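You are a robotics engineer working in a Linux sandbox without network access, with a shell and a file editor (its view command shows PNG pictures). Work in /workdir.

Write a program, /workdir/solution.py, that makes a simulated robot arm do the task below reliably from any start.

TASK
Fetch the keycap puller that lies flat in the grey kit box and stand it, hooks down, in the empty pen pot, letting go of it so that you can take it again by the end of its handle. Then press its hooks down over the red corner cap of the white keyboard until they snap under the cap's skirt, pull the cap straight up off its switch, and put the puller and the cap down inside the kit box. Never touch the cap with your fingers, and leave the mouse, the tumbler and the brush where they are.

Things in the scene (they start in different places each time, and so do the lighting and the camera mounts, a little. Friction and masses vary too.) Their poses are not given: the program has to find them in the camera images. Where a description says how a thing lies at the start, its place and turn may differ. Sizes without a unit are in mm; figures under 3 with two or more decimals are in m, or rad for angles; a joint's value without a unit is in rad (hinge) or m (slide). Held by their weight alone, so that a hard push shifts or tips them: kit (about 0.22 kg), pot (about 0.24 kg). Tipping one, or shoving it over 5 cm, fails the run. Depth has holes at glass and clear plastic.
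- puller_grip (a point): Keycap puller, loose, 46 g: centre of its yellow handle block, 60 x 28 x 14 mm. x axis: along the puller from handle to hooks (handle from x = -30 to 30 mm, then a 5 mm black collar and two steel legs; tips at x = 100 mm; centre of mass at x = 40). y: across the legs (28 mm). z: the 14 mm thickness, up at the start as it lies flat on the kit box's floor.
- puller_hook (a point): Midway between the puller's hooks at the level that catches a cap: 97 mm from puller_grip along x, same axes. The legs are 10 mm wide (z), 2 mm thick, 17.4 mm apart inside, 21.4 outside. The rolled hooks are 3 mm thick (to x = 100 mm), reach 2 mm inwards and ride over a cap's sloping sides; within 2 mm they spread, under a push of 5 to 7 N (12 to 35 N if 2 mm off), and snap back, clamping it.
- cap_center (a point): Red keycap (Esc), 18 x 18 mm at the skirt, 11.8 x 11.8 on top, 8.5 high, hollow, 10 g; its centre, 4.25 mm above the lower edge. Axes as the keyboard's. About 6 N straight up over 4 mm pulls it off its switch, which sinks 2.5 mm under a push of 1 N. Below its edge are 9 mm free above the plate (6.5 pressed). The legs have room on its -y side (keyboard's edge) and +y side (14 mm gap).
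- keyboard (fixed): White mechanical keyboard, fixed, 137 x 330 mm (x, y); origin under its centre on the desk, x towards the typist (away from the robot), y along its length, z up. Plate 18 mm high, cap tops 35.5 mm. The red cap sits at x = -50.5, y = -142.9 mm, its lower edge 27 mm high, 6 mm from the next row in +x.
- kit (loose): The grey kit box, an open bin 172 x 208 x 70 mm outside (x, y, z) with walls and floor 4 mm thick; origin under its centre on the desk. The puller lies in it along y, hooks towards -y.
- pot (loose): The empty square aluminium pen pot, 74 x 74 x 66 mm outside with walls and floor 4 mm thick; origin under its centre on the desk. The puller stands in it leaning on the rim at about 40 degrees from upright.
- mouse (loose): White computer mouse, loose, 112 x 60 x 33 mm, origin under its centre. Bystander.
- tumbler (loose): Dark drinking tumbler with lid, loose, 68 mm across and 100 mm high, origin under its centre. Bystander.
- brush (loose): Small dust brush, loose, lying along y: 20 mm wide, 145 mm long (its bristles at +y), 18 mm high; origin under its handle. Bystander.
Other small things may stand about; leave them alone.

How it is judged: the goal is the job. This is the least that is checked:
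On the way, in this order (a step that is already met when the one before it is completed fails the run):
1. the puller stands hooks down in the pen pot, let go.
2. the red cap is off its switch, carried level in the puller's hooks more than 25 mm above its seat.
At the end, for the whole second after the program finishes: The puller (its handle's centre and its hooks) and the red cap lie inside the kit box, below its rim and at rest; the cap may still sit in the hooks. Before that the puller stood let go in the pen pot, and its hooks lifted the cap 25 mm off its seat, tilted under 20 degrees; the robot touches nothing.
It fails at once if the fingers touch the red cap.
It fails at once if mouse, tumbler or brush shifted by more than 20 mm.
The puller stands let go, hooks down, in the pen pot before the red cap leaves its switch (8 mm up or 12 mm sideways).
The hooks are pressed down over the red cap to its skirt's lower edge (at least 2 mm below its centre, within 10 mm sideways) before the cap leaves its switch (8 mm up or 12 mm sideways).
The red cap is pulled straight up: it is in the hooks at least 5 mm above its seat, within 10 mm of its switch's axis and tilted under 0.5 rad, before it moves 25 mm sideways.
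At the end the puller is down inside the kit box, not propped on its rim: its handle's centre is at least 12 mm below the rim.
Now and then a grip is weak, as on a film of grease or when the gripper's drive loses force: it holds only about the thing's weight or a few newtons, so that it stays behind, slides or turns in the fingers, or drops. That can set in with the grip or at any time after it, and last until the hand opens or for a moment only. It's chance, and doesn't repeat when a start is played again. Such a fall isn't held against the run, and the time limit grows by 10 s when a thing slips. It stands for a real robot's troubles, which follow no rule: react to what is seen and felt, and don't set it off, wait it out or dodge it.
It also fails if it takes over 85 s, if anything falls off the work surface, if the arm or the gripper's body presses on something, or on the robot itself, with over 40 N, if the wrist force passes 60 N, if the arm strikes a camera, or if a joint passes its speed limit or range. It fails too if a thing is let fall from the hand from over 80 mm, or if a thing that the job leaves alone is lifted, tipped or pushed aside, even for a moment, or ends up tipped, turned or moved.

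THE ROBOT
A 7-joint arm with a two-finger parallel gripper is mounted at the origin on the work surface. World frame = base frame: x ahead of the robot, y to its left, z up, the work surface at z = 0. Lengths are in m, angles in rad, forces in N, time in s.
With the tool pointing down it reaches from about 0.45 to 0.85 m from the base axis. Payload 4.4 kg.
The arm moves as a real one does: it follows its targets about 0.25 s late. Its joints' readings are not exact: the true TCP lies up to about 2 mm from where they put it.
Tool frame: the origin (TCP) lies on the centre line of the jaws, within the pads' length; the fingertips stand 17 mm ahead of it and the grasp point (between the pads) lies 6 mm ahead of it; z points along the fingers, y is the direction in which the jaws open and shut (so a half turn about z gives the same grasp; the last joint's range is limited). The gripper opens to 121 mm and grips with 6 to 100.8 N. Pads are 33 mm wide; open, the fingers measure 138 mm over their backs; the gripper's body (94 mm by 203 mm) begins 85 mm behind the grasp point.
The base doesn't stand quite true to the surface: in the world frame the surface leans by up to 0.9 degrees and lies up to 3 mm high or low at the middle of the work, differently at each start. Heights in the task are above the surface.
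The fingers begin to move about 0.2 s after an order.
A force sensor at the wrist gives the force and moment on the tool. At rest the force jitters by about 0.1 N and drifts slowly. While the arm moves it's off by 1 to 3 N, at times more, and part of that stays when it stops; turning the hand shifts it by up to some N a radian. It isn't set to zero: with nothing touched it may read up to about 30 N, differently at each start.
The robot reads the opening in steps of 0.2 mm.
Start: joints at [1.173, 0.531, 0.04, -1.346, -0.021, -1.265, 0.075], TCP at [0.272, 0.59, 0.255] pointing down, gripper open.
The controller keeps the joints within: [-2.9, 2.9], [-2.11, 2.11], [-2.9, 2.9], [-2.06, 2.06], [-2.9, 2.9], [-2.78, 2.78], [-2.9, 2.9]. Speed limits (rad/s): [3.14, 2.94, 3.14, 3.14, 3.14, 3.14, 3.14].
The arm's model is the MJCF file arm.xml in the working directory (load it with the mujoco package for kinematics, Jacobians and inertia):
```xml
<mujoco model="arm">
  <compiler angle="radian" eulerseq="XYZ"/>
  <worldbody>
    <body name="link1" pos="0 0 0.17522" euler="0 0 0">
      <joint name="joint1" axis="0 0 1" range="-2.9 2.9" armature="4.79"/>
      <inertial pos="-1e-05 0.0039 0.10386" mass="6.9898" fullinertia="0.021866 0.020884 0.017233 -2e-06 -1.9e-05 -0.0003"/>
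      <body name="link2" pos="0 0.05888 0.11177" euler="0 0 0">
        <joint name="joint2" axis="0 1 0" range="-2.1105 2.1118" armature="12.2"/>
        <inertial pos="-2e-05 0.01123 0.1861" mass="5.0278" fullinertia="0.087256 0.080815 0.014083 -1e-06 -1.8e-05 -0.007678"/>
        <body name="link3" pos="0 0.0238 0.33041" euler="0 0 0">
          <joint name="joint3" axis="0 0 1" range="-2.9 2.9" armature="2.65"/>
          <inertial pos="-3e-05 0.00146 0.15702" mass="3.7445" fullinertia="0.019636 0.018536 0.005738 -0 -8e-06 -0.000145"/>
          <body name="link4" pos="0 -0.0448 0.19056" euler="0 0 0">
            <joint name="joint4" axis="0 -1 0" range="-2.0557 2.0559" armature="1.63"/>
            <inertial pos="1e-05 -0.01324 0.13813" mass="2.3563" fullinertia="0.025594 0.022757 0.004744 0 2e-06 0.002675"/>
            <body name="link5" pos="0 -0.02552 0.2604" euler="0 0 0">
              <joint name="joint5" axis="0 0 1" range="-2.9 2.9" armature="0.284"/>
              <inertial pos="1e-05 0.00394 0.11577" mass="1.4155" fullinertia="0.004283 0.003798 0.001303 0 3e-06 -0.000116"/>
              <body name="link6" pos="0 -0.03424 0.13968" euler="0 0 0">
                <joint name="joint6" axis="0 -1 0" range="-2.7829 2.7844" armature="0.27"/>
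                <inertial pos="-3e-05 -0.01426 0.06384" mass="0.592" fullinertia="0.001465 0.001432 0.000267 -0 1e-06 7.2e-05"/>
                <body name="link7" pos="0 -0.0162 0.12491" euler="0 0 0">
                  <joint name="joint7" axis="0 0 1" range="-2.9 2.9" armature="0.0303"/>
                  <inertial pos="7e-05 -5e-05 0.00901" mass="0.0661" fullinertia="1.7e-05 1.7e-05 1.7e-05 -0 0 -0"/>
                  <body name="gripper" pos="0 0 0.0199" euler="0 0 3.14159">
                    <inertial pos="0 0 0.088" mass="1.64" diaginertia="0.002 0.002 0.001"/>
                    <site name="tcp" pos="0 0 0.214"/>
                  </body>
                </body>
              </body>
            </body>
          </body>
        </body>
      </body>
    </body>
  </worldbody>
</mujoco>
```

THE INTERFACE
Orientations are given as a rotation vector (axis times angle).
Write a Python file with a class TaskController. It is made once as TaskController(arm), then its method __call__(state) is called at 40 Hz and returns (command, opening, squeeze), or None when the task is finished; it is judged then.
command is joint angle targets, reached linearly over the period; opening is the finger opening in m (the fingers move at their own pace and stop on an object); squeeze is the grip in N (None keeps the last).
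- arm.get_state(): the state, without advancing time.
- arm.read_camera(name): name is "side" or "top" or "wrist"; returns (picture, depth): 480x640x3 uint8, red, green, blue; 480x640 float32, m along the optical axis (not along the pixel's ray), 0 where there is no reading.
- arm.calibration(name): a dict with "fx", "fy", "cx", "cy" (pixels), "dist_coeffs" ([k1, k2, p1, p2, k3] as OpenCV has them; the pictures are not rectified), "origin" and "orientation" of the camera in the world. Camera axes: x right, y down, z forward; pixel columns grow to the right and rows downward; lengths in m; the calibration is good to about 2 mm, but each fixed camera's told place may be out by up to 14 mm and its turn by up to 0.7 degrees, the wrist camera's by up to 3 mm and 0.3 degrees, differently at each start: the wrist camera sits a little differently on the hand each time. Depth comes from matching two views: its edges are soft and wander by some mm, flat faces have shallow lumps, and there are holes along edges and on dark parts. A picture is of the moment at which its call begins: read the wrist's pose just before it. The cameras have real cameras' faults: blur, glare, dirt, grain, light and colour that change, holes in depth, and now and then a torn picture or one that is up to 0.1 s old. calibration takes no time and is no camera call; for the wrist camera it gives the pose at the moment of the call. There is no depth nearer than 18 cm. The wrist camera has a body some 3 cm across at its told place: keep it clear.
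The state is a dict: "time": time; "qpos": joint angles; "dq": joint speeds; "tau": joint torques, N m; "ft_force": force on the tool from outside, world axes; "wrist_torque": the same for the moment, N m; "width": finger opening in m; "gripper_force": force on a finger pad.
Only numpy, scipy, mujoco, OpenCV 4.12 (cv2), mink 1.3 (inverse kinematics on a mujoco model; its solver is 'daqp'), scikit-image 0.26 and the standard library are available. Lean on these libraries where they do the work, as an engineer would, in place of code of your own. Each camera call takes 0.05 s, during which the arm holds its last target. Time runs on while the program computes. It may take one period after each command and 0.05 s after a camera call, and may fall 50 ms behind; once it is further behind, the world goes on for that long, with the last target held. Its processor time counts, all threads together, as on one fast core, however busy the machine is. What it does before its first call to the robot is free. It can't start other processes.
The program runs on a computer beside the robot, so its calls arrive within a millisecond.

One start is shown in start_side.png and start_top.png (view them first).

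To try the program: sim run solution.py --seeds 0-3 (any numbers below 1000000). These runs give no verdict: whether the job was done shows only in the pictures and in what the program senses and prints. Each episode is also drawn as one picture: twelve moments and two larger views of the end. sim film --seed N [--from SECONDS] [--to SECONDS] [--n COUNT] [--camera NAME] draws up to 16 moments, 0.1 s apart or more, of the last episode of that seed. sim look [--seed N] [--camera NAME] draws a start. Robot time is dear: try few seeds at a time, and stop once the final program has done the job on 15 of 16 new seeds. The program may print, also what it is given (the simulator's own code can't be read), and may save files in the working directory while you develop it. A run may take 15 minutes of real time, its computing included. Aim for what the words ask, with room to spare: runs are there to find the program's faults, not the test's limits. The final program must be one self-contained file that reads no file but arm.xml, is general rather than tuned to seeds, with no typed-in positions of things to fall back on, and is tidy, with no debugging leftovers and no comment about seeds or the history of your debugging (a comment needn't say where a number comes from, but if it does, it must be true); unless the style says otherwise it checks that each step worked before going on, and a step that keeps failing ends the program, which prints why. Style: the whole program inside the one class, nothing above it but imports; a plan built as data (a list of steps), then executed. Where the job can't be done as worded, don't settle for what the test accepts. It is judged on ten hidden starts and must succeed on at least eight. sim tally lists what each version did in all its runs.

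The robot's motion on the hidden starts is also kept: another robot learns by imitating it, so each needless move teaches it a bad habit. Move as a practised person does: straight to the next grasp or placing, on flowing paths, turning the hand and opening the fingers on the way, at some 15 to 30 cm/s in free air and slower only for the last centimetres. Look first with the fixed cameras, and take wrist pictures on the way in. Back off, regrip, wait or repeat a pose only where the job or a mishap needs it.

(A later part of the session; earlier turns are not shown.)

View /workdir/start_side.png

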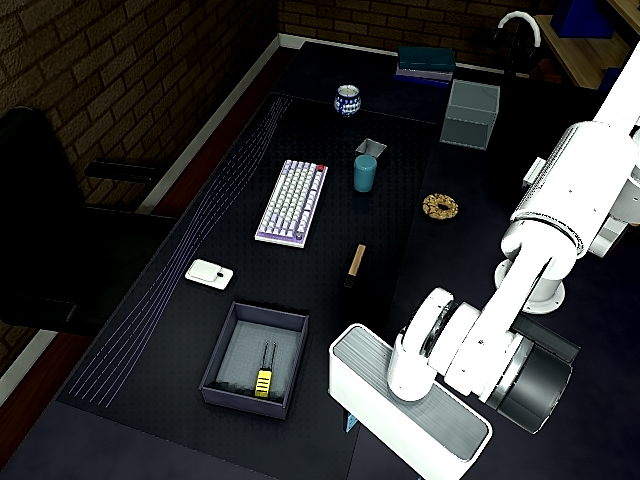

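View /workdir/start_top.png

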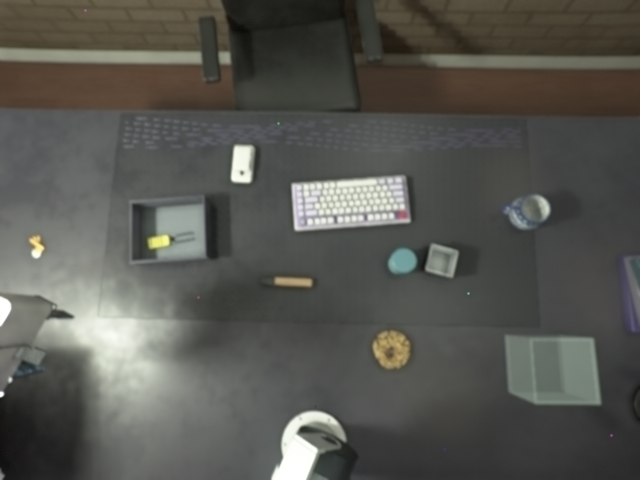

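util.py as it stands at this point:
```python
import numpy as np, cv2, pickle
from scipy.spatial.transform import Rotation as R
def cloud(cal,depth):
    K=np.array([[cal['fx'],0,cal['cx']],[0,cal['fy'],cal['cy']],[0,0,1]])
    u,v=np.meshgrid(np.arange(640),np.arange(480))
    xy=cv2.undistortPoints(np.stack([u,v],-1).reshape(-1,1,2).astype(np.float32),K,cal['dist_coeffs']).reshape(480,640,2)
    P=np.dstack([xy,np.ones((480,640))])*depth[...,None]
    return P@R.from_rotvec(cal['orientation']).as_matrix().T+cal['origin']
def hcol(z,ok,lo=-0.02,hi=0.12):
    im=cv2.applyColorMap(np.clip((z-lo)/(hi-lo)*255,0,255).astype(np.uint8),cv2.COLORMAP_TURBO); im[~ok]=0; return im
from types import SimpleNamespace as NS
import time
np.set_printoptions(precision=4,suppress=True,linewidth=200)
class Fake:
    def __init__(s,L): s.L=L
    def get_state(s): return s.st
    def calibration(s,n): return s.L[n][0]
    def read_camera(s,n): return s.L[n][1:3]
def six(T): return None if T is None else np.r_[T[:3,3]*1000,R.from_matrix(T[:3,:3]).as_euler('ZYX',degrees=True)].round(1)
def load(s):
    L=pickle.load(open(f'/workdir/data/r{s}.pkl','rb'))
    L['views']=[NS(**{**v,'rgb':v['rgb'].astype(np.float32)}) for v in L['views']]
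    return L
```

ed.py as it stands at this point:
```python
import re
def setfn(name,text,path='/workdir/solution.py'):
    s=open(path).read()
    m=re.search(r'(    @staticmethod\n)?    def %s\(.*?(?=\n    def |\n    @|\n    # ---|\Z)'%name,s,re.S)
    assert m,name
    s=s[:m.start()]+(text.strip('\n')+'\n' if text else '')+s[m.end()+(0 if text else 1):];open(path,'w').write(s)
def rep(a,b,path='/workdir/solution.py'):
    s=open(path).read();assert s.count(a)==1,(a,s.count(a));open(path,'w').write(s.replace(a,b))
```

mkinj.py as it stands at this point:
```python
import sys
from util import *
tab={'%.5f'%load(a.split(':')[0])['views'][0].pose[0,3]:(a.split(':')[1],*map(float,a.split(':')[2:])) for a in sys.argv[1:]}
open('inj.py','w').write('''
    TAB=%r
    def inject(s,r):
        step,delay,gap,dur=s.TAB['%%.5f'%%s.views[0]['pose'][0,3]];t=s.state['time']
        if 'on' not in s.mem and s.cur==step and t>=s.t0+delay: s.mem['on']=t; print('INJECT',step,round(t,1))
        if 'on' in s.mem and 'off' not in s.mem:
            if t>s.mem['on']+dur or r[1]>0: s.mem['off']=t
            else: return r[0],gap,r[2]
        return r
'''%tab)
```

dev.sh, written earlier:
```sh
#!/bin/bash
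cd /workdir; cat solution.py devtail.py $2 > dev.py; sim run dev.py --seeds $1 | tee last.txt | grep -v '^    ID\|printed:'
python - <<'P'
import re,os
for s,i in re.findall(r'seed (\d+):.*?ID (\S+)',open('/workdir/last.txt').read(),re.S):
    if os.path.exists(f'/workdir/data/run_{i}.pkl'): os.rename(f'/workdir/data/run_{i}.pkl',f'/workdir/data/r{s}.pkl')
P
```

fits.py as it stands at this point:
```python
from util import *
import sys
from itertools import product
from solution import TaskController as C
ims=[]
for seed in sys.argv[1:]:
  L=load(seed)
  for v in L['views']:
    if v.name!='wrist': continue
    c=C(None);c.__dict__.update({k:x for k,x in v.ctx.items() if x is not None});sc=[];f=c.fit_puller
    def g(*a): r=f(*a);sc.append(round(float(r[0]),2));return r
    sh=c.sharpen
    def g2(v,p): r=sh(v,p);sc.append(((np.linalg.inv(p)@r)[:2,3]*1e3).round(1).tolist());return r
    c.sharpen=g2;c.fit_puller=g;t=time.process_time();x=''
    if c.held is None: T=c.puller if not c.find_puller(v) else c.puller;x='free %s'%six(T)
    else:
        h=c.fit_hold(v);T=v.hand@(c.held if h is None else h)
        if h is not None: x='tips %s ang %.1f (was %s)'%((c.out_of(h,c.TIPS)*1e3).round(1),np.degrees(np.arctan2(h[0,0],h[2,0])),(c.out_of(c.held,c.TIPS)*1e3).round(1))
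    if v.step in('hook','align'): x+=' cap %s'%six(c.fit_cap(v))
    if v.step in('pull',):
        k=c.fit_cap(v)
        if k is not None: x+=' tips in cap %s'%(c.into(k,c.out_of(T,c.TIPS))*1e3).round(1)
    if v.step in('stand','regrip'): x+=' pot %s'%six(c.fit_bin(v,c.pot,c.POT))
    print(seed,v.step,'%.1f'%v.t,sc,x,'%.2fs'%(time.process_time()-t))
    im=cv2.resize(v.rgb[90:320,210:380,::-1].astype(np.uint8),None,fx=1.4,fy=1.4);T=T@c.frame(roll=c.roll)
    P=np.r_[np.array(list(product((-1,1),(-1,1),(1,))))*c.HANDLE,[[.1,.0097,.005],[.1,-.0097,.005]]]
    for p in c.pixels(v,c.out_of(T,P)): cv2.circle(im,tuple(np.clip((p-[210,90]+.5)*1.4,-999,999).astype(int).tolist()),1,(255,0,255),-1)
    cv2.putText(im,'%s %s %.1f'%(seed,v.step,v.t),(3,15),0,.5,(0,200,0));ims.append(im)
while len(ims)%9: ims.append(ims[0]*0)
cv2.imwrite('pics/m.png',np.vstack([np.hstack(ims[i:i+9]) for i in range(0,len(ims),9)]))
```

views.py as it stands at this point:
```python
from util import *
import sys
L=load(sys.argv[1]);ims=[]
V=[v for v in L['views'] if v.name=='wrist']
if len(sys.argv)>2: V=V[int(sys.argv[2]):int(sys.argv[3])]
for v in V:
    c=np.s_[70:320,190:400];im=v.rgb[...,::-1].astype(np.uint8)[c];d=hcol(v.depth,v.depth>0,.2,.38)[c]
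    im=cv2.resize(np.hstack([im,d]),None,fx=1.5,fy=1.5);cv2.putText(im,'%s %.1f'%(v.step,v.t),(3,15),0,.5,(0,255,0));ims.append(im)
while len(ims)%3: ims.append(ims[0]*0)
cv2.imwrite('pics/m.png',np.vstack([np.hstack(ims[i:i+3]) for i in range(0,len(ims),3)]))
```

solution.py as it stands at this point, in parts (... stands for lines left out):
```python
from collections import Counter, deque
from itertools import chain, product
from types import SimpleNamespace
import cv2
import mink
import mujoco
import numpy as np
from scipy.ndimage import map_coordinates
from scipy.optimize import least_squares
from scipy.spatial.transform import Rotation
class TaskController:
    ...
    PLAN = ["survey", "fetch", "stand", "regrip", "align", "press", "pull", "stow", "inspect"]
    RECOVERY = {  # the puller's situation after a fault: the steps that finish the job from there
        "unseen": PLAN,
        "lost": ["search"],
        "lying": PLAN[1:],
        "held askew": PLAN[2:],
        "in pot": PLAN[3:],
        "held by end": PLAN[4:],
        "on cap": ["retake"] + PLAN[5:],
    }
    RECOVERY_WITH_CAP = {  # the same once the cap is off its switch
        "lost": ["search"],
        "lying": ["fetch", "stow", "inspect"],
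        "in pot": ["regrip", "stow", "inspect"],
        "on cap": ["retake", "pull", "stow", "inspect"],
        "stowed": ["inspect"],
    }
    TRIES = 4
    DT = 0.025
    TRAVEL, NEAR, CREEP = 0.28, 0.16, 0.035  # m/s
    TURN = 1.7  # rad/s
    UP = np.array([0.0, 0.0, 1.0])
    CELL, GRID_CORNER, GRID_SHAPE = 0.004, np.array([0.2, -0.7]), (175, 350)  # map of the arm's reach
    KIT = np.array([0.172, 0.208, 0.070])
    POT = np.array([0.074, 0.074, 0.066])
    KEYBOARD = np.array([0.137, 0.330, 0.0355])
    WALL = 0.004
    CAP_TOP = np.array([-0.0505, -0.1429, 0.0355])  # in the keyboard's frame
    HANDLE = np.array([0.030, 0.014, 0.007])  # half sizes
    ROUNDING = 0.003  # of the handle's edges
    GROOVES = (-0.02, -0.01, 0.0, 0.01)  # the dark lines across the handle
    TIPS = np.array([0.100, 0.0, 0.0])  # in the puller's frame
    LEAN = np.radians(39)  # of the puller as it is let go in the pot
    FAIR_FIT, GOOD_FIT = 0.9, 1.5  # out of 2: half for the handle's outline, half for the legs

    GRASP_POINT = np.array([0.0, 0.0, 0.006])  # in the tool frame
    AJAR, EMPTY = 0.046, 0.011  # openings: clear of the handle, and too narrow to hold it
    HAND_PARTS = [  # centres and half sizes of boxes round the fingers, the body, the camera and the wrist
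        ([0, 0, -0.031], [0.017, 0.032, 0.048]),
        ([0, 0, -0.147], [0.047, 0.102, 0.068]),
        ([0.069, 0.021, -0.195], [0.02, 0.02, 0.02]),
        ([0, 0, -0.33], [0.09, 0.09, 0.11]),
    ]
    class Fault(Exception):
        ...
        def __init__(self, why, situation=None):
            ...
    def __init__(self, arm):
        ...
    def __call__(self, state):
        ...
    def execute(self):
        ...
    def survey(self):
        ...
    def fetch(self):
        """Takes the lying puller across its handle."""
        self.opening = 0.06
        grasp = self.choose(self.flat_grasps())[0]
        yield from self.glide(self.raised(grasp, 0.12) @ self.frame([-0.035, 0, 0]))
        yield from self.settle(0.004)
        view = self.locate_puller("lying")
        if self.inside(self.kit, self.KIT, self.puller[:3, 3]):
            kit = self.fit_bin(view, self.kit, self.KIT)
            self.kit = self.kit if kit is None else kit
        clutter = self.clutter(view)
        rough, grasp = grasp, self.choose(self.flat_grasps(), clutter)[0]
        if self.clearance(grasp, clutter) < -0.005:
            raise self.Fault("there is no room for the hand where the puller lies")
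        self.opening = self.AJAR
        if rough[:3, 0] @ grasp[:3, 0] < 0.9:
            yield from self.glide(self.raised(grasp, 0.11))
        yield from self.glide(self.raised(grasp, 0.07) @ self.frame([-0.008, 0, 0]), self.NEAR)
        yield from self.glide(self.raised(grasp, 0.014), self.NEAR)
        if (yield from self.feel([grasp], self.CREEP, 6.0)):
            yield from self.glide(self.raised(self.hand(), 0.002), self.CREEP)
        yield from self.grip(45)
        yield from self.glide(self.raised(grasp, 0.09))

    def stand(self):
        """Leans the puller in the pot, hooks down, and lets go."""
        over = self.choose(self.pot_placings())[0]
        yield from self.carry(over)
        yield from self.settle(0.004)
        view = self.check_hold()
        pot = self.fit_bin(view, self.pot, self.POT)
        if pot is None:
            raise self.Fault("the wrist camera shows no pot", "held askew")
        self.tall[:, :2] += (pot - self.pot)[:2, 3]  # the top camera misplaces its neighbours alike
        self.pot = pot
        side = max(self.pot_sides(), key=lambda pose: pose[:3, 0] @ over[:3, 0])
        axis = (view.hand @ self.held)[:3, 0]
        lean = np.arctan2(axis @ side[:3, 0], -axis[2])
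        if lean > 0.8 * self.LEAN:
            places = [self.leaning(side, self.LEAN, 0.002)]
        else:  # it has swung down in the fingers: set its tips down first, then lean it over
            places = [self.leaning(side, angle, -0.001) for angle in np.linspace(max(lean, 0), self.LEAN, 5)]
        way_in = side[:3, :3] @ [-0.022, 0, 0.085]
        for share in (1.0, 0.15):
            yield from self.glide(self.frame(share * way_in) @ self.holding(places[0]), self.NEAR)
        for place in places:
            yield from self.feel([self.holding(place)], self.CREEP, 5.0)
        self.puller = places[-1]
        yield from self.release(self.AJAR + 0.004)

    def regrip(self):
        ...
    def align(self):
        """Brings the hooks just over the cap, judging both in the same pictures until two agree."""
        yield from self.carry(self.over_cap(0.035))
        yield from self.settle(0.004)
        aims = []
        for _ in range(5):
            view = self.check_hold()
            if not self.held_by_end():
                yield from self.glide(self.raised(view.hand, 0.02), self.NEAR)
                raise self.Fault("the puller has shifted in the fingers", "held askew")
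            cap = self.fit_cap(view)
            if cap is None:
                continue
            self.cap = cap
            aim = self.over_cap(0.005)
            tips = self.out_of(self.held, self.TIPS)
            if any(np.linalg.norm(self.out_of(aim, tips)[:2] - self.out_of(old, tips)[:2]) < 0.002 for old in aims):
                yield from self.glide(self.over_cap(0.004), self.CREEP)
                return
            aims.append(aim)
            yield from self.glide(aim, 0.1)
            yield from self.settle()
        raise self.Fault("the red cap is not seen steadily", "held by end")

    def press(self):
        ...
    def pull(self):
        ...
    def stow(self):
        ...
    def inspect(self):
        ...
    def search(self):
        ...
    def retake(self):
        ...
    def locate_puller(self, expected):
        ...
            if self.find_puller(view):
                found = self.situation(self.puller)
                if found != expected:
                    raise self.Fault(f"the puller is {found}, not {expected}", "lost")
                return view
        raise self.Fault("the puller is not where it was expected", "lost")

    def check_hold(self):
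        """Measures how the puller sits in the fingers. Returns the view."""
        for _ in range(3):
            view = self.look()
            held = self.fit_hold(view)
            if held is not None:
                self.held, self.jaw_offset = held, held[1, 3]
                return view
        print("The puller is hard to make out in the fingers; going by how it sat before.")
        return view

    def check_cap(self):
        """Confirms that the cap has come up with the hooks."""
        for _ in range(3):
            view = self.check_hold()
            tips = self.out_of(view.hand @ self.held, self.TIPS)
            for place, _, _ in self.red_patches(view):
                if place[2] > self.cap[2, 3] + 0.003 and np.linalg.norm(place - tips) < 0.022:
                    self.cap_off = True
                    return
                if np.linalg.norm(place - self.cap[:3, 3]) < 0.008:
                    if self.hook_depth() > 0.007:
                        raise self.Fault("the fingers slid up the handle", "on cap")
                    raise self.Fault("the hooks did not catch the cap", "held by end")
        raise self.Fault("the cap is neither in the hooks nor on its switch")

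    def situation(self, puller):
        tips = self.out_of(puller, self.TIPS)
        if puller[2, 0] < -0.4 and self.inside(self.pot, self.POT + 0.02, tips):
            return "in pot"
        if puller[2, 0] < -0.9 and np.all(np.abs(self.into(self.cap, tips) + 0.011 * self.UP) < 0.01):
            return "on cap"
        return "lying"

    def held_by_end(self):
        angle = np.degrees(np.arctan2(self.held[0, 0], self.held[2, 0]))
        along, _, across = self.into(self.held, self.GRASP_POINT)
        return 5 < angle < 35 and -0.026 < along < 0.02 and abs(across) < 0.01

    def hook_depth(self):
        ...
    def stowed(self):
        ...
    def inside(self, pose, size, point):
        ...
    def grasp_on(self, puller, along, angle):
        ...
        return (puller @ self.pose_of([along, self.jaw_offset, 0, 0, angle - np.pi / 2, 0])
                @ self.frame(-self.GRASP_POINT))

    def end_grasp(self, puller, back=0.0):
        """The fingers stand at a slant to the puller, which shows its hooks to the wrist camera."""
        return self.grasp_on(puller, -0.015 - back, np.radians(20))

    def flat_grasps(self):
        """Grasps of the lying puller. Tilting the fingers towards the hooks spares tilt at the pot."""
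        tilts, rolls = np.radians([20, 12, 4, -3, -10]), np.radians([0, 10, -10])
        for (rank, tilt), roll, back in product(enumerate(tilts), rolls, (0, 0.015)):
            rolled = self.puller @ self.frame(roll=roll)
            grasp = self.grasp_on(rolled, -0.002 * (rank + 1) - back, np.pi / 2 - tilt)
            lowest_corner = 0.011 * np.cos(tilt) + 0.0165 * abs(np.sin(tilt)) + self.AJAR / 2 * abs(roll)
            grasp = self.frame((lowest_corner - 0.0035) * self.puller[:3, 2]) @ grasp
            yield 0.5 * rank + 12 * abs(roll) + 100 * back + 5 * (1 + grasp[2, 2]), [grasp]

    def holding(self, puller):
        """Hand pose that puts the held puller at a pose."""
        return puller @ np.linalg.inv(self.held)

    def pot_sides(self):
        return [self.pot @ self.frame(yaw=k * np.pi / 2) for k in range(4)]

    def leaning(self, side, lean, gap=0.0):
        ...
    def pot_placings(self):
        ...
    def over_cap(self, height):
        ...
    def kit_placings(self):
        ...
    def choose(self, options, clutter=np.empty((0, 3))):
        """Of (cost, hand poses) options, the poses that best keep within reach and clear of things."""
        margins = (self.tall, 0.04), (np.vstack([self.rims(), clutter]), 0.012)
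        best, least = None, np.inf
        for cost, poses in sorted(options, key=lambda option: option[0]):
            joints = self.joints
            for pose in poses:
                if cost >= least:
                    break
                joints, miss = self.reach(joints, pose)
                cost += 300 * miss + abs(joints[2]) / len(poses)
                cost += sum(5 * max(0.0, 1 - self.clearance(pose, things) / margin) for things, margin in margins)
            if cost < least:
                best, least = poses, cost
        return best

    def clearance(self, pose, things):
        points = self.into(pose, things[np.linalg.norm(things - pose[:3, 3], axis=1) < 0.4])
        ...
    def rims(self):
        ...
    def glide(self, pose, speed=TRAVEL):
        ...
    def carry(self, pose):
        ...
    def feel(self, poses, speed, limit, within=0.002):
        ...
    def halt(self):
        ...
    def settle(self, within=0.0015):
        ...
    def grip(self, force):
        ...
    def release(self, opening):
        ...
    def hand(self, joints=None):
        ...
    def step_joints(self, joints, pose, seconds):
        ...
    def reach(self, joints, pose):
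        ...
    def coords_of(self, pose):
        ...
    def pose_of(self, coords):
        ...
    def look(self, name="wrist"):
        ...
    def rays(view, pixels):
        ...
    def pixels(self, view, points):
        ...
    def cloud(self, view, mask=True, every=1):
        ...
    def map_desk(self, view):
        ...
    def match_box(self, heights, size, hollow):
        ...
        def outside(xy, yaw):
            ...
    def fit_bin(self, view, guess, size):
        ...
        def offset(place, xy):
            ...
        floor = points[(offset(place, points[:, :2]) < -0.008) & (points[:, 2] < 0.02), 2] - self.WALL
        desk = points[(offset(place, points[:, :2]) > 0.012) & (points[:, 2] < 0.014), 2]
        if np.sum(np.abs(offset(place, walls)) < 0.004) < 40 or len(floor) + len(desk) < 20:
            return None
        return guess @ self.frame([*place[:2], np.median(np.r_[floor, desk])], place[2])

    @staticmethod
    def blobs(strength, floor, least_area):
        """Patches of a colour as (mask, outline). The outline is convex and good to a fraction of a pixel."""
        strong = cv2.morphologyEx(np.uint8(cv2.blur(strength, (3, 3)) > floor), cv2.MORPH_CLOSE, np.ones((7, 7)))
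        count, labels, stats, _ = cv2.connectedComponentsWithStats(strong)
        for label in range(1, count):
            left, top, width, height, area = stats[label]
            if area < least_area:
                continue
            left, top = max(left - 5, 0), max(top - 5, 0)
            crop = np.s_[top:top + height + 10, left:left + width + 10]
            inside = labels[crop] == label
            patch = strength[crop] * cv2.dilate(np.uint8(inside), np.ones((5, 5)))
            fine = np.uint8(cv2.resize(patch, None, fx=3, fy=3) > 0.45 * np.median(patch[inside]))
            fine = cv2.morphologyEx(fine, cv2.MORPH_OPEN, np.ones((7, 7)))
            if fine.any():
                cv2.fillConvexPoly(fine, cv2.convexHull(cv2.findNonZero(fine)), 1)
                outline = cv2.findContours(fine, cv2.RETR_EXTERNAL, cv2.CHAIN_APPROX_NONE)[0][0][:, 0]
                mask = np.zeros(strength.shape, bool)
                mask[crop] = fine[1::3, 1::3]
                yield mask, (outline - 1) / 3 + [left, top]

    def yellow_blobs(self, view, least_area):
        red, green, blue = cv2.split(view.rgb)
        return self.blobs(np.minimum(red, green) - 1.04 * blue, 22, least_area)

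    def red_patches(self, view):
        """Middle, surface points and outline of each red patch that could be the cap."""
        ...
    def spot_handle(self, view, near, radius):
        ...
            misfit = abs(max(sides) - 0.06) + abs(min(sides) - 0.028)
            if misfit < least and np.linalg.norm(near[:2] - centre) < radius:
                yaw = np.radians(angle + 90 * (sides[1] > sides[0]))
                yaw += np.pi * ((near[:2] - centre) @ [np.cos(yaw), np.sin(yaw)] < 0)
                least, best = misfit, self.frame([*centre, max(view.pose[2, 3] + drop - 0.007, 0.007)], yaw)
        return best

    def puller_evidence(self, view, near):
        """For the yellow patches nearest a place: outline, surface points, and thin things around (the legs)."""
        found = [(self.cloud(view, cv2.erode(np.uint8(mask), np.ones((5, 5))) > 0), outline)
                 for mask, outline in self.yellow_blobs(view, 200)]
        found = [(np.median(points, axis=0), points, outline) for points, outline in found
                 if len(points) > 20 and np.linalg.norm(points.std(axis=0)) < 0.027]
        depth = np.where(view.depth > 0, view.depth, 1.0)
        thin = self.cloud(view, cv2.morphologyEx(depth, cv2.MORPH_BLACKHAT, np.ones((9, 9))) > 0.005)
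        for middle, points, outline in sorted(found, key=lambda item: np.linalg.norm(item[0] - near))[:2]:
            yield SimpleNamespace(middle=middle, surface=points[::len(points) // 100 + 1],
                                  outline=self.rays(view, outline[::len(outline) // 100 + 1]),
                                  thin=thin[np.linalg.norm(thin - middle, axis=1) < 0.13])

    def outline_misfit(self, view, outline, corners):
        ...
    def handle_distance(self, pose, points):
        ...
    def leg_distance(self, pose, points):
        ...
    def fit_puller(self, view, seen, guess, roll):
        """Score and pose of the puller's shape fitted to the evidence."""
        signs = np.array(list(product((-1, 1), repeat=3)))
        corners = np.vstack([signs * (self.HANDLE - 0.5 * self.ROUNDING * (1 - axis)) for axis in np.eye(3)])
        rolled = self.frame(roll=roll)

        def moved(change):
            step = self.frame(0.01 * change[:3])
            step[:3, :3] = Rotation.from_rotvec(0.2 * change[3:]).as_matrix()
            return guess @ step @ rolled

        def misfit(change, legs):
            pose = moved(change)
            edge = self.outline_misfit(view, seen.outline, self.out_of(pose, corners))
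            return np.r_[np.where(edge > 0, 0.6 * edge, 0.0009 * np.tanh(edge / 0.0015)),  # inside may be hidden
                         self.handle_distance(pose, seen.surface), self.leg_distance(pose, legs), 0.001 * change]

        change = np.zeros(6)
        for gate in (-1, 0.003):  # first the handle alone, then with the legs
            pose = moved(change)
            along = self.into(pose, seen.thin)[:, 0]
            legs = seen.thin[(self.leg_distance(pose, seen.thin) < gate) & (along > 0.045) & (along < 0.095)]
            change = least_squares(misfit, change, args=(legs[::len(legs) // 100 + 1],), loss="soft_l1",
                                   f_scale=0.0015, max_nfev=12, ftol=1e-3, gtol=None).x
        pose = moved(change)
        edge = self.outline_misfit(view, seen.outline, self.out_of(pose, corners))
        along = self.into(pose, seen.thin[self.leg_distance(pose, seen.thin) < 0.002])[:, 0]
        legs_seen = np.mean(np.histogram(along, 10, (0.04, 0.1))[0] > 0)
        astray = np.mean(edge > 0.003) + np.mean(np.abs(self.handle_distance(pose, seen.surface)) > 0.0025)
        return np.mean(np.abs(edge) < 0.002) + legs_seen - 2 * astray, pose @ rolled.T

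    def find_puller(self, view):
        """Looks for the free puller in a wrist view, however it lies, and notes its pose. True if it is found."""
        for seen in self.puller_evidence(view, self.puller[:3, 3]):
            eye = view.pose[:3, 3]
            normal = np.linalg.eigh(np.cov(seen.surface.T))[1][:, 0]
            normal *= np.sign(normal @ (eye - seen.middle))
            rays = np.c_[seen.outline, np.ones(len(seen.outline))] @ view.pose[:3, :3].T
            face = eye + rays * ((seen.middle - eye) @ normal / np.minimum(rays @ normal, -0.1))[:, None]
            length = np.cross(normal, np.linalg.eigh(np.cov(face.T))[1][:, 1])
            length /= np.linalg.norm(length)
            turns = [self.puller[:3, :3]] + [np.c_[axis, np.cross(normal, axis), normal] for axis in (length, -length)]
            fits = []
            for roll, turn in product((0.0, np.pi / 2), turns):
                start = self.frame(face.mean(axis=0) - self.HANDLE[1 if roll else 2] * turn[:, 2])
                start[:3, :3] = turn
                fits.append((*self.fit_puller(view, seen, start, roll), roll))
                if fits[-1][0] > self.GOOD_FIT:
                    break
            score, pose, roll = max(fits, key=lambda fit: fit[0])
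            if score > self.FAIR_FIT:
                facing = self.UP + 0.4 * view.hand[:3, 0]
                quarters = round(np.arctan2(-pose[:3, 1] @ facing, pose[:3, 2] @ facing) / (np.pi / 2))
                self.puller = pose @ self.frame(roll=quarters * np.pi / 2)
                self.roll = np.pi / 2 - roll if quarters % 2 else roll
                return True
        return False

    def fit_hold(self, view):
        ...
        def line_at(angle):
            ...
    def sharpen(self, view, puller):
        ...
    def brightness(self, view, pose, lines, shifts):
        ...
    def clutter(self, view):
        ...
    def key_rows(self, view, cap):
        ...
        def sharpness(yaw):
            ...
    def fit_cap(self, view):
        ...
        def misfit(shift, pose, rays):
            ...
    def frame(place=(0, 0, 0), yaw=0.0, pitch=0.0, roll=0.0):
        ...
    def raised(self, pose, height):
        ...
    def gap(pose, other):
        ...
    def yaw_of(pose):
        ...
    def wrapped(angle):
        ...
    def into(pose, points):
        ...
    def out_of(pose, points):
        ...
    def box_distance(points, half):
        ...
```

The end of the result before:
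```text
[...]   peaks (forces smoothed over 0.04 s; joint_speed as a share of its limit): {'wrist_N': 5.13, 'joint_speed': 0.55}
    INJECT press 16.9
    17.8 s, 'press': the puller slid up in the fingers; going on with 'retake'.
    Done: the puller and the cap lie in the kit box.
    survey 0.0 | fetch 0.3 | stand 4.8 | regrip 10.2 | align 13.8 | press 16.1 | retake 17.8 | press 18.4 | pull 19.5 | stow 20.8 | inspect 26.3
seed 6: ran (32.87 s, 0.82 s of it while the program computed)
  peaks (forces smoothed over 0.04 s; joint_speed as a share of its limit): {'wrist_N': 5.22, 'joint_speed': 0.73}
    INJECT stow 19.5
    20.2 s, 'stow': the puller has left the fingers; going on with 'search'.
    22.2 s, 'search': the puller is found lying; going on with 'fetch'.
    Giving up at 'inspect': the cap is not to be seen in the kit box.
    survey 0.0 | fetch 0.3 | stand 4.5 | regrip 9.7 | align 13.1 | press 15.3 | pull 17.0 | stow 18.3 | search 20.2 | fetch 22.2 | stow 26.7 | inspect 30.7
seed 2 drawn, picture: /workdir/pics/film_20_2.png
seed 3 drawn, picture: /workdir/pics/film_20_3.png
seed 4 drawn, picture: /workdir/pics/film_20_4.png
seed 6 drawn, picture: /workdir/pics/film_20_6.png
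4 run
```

```bash
cd /workdir; export OPENBLAS_NUM_THREADS=1; cat > full.py <<'E'
from util import *
import sys
ims=[]
for a in sys.argv[1:]:
    s,t0,t1=a.split(':')
    for v in load(s)['views']:
        if float(t0)<=v.t<=float(t1):
            im=v.rgb[:400,:,::-1].astype(np.uint8).copy();cv2.putText(im,'%s %s %.1f'%(s,v.step,v.t),(3,15),0,.5,(0,255,0));ims.append(im);print(s,v.step,v.name,round(v.t,1),six(v.ctx['puller']),v.ctx['roll'])
while len(ims)%3: ims.append(ims[0]*0)
cv2.imwrite('pics/m.png',np.vstack([np.hstack(ims[i:i+3]) for i in range(0,len(ims),3)]))
E
python full.py 2:10:15 6:20:26
```

View /workdir/pics/m.png

```text
2 search wrist 11.0 [536.7 -15.3 192.4  19.2  19.2  -0.1] 0.0
2 fetch wrist 12.6 [531.4   4.7   8.6  99.6   0.4  -1.4] 0.0
6 search wrist 20.8 [588.  180.  206.6 -69.6  59.2  -0.7] 0.0
6 search side 20.8 [588.  180.  206.6 -69.6  59.2  -0.7] 0.0
6 search top 20.8 [588.  180.  206.6 -69.6  59.2  -0.7] 0.0
6 search wrist 22.2 [588.  180.  206.6 -69.6  59.2  -0.7] 0.0
6 fetch wrist 23.8 [513.5 130.4  16.8  -2.8   0.1  15.5] 0.0
6 fetch wrist 23.8 [513.5 130.4  16.8  -2.8   0.1  15.5] 0.0
6 fetch wrist 23.8 [513.5 130.4  16.8  -2.8   0.1  15.5] 0.0
```

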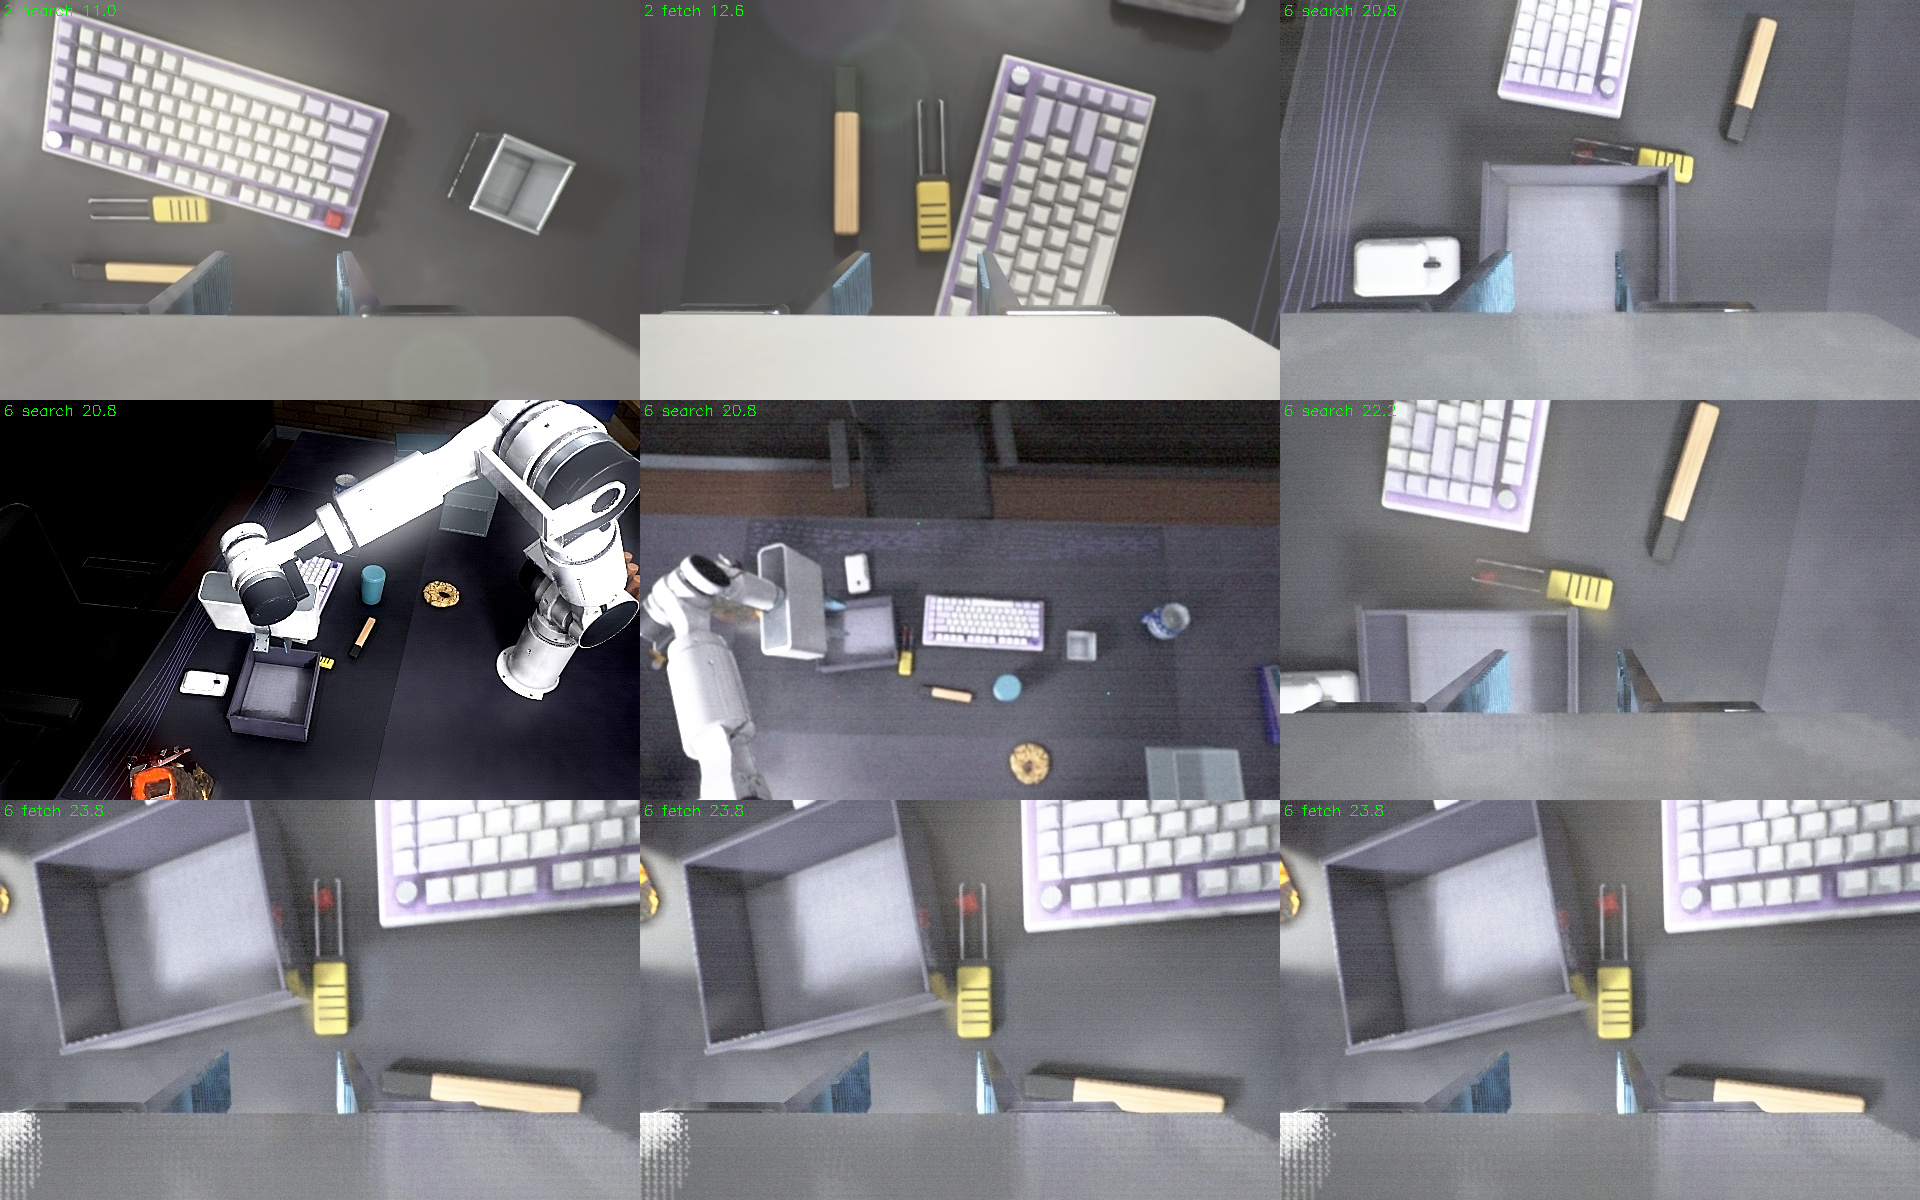

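```bash
cd /workdir; export OPENBLAS_NUM_THREADS=1; python - <<'E'
from ed import *
setfn('flat_grasps','''
    def flat_grasps(self):
        """Grasps of the lying puller. Tilting the fingers towards the hooks spares tilt at the pot."""
        tilts, rolls = enumerate(np.radians([20, 12, 4, -3, -10])), np.radians([0, 10, -10])
        for (rank, tilt), roll, along, aside in product(tilts, rolls, (0, -0.015, 0.015, 0.03), (0, 0.006, -0.006)):
            shifted = self.puller @ self.frame([0, aside, 0], roll=roll)
            grasp = self.grasp_on(shifted, along - 0.002 * (rank + 1), np.pi / 2 - tilt)
            lowest_corner = 0.011 * np.cos(tilt) + 0.0165 * abs(np.sin(tilt)) + self.AJAR / 2 * abs(roll)
            grasp = self.frame((lowest_corner - 0.0035) * self.puller[:3, 2]) @ grasp
            awkwardness = 0.5 * rank + 12 * abs(roll) + 100 * (abs(along) + abs(aside))
            yield awkwardness + 5 * (1 + grasp[2, 2]), [grasp]
''')
rep('''                if cost >= least:
                    break
                joints, miss = self.reach(joints, pose)
                cost += 300 * miss + abs(joints[2]) / len(poses)
                cost += sum(5 * max(0.0, 1 - self.clearance(pose, things) / margin) for things, margin in margins)
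''','''                if cost < least:
                    cost += sum(5 * max(0.0, 1 - self.clearance(pose, things) / margin) for things, margin in margins)
                if cost < least:
                    joints, miss = self.reach(joints, pose)
                    cost += 300 * miss + abs(joints[2]) / len(poses)
''')
rep("def blobs(strength, floor, least_area):","def blobs(strength, floor, least_area, cut=0.45):")
rep("> 0.45 * np.median","> cut * np.median")
rep('"""Patches of a colour as (mask, outline). The outline is convex and good to a fraction of a pixel."""','"""Patches of a colour as (mask, convex sub-pixel outline), each cut at a share of its own strength."""')
rep("def yellow_blobs(self, view, least_area):","def yellow_blobs(self, view, least_area, cut=0.45):");rep("22, least_area)","22, least_area, cut)")
rep("def puller_evidence(self, view, near):","def puller_evidence(self, view, cut):");rep("self.yellow_blobs(view, 200)","self.yellow_blobs(view, 200, cut)")
rep('''        for middle, points, outline in sorted(found, key=lambda item: np.linalg.norm(item[0] - near))[:2]:
''','''        found.sort(key=lambda item: np.linalg.norm(item[0] - self.puller[:3, 3]))
        for middle, points, outline in found[:2]:
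''')
rep("For the yellow patches nearest a place:","For the likeliest yellow patches:")
rep("for seen in self.puller_evidence(view, self.puller[:3, 3]):","for seen in chain(self.puller_evidence(view, 0.45), self.puller_evidence(view, 0.8)):  # 0.8 drops reflections")
rep("np.ones((9, 9))) > 0.005","np.ones((15, 15))) > 0.005")
rep("self.leg_distance(pose, seen.thin) < 0.002]","self.leg_distance(pose, seen.thin) < 0.001]")
rep("= 0.9, 1.5","= 1.2, 1.7")
setfn('check_hold','''
    def check_hold(self):
        """Measures how the puller sits in the fingers, confirming any change by a second look. Returns the view."""
        earlier = [self.out_of(self.held, self.TIPS)]
        for _ in range(3):
            view = self.look()
            held = self.fit_hold(view)
            if held is None:
                continue
            self.held, tips = held, self.out_of(held, self.TIPS)
            if np.linalg.norm(earlier - tips, axis=1).min() < 0.004:
                self.jaw_offset = held[1, 3]
                break
            earlier.append(tips)
        return view

    def check_end_hold(self):
        """Confirms that the puller sits in the fingers well enough to be pressed down."""
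        angle = np.degrees(np.arctan2(self.held[0, 0], self.held[2, 0]))
        along, _, across = self.into(self.held, self.GRASP_POINT)
        if not (3 < angle < 38 and -0.027 < along < 0.02 and abs(across) < 0.01):
            raise self.Fault("the puller has shifted in the fingers", "held askew")
''')
setfn('held_by_end','')
rep('''            if not self.held_by_end():
                yield from self.glide(self.raised(view.hand, 0.02), self.NEAR)
                raise self.Fault("the puller has shifted in the fingers", "held askew")
''','''            self.check_end_hold()
''')
rep('''        yield from self.carry(self.over_cap(0.035))
''','''        self.check_end_hold()
        yield from self.carry(self.over_cap(0.035))
''')
E
python fits.py 0 1 2 3 4 5 6 7 11 | grep free | sed 's/pot \[.*\]//'
python - <<'E'
from util import *
from solution import TaskController as C
for s in (1,2,3,4,5,6,7,11):
  L=load(s)
  for v in L['views']:
    if v.step!='fetch':continue
    c=C(None);c.__dict__.update({k:x for k,x in v.ctx.items() if x is not None});c.tall=L['obst'];c.joints=[x for x in L['trace'] if x[1]['time']<=v.t][-1][1]['qpos']
    c.find_puller(v);cl=c.clutter(v);t=time.process_time();g=c.choose(c.flat_grasps(),cl)[0];print(s,six(np.linalg.inv(c.puller)@g),round(c.clearance(g,cl),4),round(time.process_time()-t,2))
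E
cp data/r2.pkl data/r2d.pkl; cp data/r6.pkl data/r6d.pkl
```

```text
0 fetch 2.5 [1.84] free [497.9 268.   18.   86.7   2.4  -2.1] 0.04s
0 regrip 12.1 [2.0] free [ 479.5 -417.1   80.8   88.1   48.3   -1.5]  0.06s
0 stow 30.4 [0.83, 1.98] free [ 508.9  333.6   18.7 -100.     1.1   -3.1] 0.05s
1 fetch 2.7 [2.0] free [469.  216.1  14.2 -89.9   0.8  -1.3] 0.03s
1 regrip 11.5 [1.98] free [ 529.1 -253.4   83.1  -98.9   48.    -0.8]  0.06s
1 inspect 26.1 [2.0] free [477.3 222.9  13.9 -87.7   1.4   0.2] 0.03s
2 fetch 2.0 [1.99] free [466.5 384.6  16.2  54.2   2.1  -0.7] 0.03s
2 search 5.2 [2.0] free [467.7 383.7  16.4  54.6   1.6   0.3] 0.03s
2 fetch 5.9 [1.98] free [467.1 383.6  16.1  54.4   2.2   0.2] 0.03s
2 search 11.0 [0.21, 1.84] free [531.3   4.8   8.6  99.5   0.5  -1.3] 0.06s
2 fetch 12.6 [1.98] free [533.1   6.7   8.3 100.1   1.6   0.5] 0.04s
3 fetch 3.0 [1.97] free [ 568.4  256.5   12.2 -132.4    1.6    0.5] 0.03s
3 regrip 12.2 [1.99] free [ 398.3 -253.6   76.9   -5.7   47.7    1.3]  0.06s
3 inspect 29.9 [2.0] free [545.7 263.   11.8 -89.3   1.3  -0.4] 0.03s
4 fetch 2.5 [2.0] free [465.1 212.8  12.6  70.8   2.7  -0.9] 0.03s
4 regrip 11.8 [2.0] free [ 559.1 -411.    82.5    4.3   49.2   -0.5]  0.05s
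4 inspect 26.9 [2.0] free [496.9 287.7  12.5 -89.1   0.6  -2. ] 0.03s
5 fetch 2.5 [1.99] free [386.  246.3  13.6  47.1   1.7   2. ] 0.04s
5 regrip 12.2 [1.78] free [ 440.6 -316.3   75.9   76.1   47.7    0.4]  0.06s
5 search 15.1 [1.99] free [ 442.4 -316.2   75.2   77.1   48.3    2.1] 0.04s
5 regrip 16.3 [1.78] free [ 442.1 -317.    76.    77.1   47.7    2.7]  0.06s
5 inspect 30.7 [2.0] free [414.8 293.1  14.9 -96.3   2.3  -0.4] 0.03s
6 fetch 2.3 [2.0] free [560.2 294.4  18.1 -71.3   2.6  -1.1] 0.03s
6 regrip 11.1 [1.99] free [ 524.7 -337.6   85.3   -1.4   49.2    0.7]  0.05s
6 search 20.8 [-1.46, -1.55, -1.77, -2.55, -1.69, -1.81, -1.43, -1.36, -1.47, -1.71, -1.38, -1.38, -0.88, -0.87, -0.8, -0.16, -0.14, 0.5] free [588.  180.  206.6 -69.6  59.2  -0.7] 0.39s
6 search 22.2 [1.99] free [513.5 130.4  16.8  -2.8   0.   15.1] 0.04s
6 fetch 23.8 [-0.25, -0.81, -0.24, -0.22, -0.79, -0.21, -0.51, -1.07, -0.69, -1.3, -1.07, -0.45, 1.86] free [512.2 130.6  16.2  -1.6   1.9  15.4] 0.31s
6 fetch 23.8 [-0.32, -0.8, -0.29, -0.44, -0.81, -0.3, -0.56, -0.78, -0.3, -0.56, 0.06, 0.05, 1.83] free [514.6 130.1  16.1  -1.8   2.2  16.2] 0.31s
6 fetch 23.8 [1.96] free [513.1 130.4  16.1  -2.2   1.7  17.4] 0.05s
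6 inspect 31.3 [2.0] free [580.8 294.3  17.4 -80.9   1.8   0.2] 0.03s
6 inspect 31.3 [2.0] free [580.8 294.1  17.4 -81.1   1.7  -1.3] 0.03s
7 fetch 2.5 [1.99] free [387.9 214.1  16.7  41.6   1.5   0.3] 0.04s
7 regrip 11.6 [1.87] free [ 509.2 -260.1   80.2   18.8   48.2    1.4]  0.06s
7 inspect 27.5 [1.97] free [416.9 293.4  18.1 -94.3   1.5   2.3] 0.03s
11 fetch 3.0 [2.0] free [ 455.2  437.6    6.5 -130.5    1.5   -0.7] 0.04s
11 regrip 13.5 [2.0] free [ 359.5 -427.3   78.7    3.1   48.3    1.2]  0.06s
11 inspect 28.9 [2.0] free [431.9 457.7   6.  -89.8   1.1  -0.4] 0.03s
1 [ -4.1  -0.   18.1   0.  -20.  180. ] 0.0231 0.02
2 [ -4.1  -0.   18.1   0.  -20.  180. ] 0.0252 0.01
2 [ -4.1   0.   18.1   0.  -20.  180. ] 0.0259 0.02
2 [ 25.9   6.   18.1   0.  -20.  180. ] 0.0019 0.38
3 [ -4.1  -0.   18.1   0.  -20.  180. ] 0.0131 0.02
4 [ -4.1  -6.   18.1   0.  -20.  180. ] 0.0146 0.03
5 [ -6.4   0.   14.6   0.   -4.  180. ] 0.0181 0.04
6 [ -4.1   0.   18.1   0.  -20.  180. ] 0.0275 0.01
6 [-21.4   6.6  14.6   0.   -4.  180. ] 0.003 0.52
6 [-20.2   0.6  16.6   0.  -12.  180. ] -0.0005 0.52
6 [-20.2   0.6  16.6   0.  -12.  180. ] -0.0006 0.56
7 [ -6.4   0.   14.6   0.   -4.  180. ] 0.0147 0.04
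11 [ -6.4  -0.   14.6   0.   -4.  180. ] 0.0189 0.03
```

```bash
cd /workdir; export OPENBLAS_NUM_THREADS=1; python - <<'E'
from ed import *
rep("                    cost += sum(5 * max(0.0, 1 - self.clearance(pose, things) / margin) for things, margin in margins)",
"                    cost += 8 * sum(max(0, 1 - self.clearance(pose, things) / room) ** 2 for things, room in margins)")
rep("100 * (abs(along) + abs(aside))","100 * abs(along) + 350 * abs(aside)");rep("(0, 0.006, -0.006)","(0, 0.005, -0.005)")
E
python mkinj.py 2:stand:1.4:0.034:0.25 3:stand:0.1:0.02797:9 4:align:0.2:0.02797:0.5 5:align:1.9:0.034:0.25; ./dev.sh 2,3,4,5 inj.py
```

```text
seed 2: ran (31.38 s, 0.26 s of it while the program computed)
  peaks (forces smoothed over 0.04 s; joint_speed as a share of its limit): {'wrist_N': 4.84, 'joint_speed': 0.65}
    INJECT stand 5.7
    6.4 s, 'stand': the puller has left the fingers; going on with 'search'.
    7.2 s, 'search': the puller is found lying; going on with 'fetch'.
    Done: the puller and the cap lie in the kit box.
    survey 0.0 | fetch 0.3 | stand 4.3 | search 6.4 | fetch 7.2 | stand 10.9 | regrip 14.8 | align 18.2 | press 20.6 | pull 22.3 | stow 23.6 | inspect 29.4
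seed 3: ran (34.09 s, 1.74 s of it while the program computed)
  peaks (forces smoothed over 0.04 s; joint_speed as a share of its limit): {'wrist_N': 20.28, 'joint_speed': 0.73}
    INJECT stand 5.3
    12.2 s, 'regrip': the puller is lying, not in pot; going on with 'search'.
    13.3 s, 'search': the puller is found lying; going on with 'fetch'.
    15.6 s, 'fetch': the puller is not where it was expected; going on with 'search'.
    23.9 s, 'search': the puller is nowhere to be seen; going on with 'search'.
    27.5 s, 'search': the puller is found lying; going on with 'fetch'.
    31.6 s, 'fetch': the puller has left the fingers; going on with 'search'.
    Giving up at 'search': the puller is found lying.
    survey 0.0 | fetch 0.3 | stand 5.2 | regrip 10.2 | search 12.2 | fetch 13.3 | search 15.6 | search 23.9 | fetch 27.5 | search 31.6
seed 4: ran (26.22 s, 0.29 s of it while the program computed)
  peaks (forces smoothed over 0.04 s; joint_speed as a share of its limit): {'wrist_N': 5.2, 'joint_speed': 0.54}
    INJECT align 13.4
    Done: the puller and the cap lie in the kit box.
    survey 0.0 | fetch 0.3 | stand 4.7 | regrip 9.8 | align 13.2 | press 15.5 | pull 17.2 | stow 18.5 | inspect 24.2
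seed 5: ran (47.45 s, 0.78 s of it while the program computed)
  peaks (forces smoothed over 0.04 s; joint_speed as a share of its limit): {'wrist_N': 22.36, 'joint_speed': 0.71}
    INJECT align 15.6
    16.2 s, 'align': the puller has left the fingers; going on with 'search'.
    16.9 s, 'search': the puller is found lying; going on with 'fetch'.
    19.1 s, 'fetch': the puller is not where it was expected; going on with 'search'.
    29.0 s, 'search': the puller is nowhere to be seen; going on with 'search'.
    37.5 s, 'search': the puller is nowhere to be seen; going on with 'search'.
    Giving up at 'search': the puller is nowhere to be seen.
    survey 0.0 | fetch 0.3 | stand 4.7 | regrip 9.9 | align 13.6 | search 16.2 | fetch 16.9 | search 19.1 | search 29.0 | search 37.5
seed 2 drawn, picture: /workdir/pics/film_24_2.png
seed 3 drawn, picture: /workdir/pics/film_24_3.png
seed 4 drawn, picture: /workdir/pics/film_24_4.png
seed 5 drawn, picture: /workdir/pics/film_24_5.png
4 run
```

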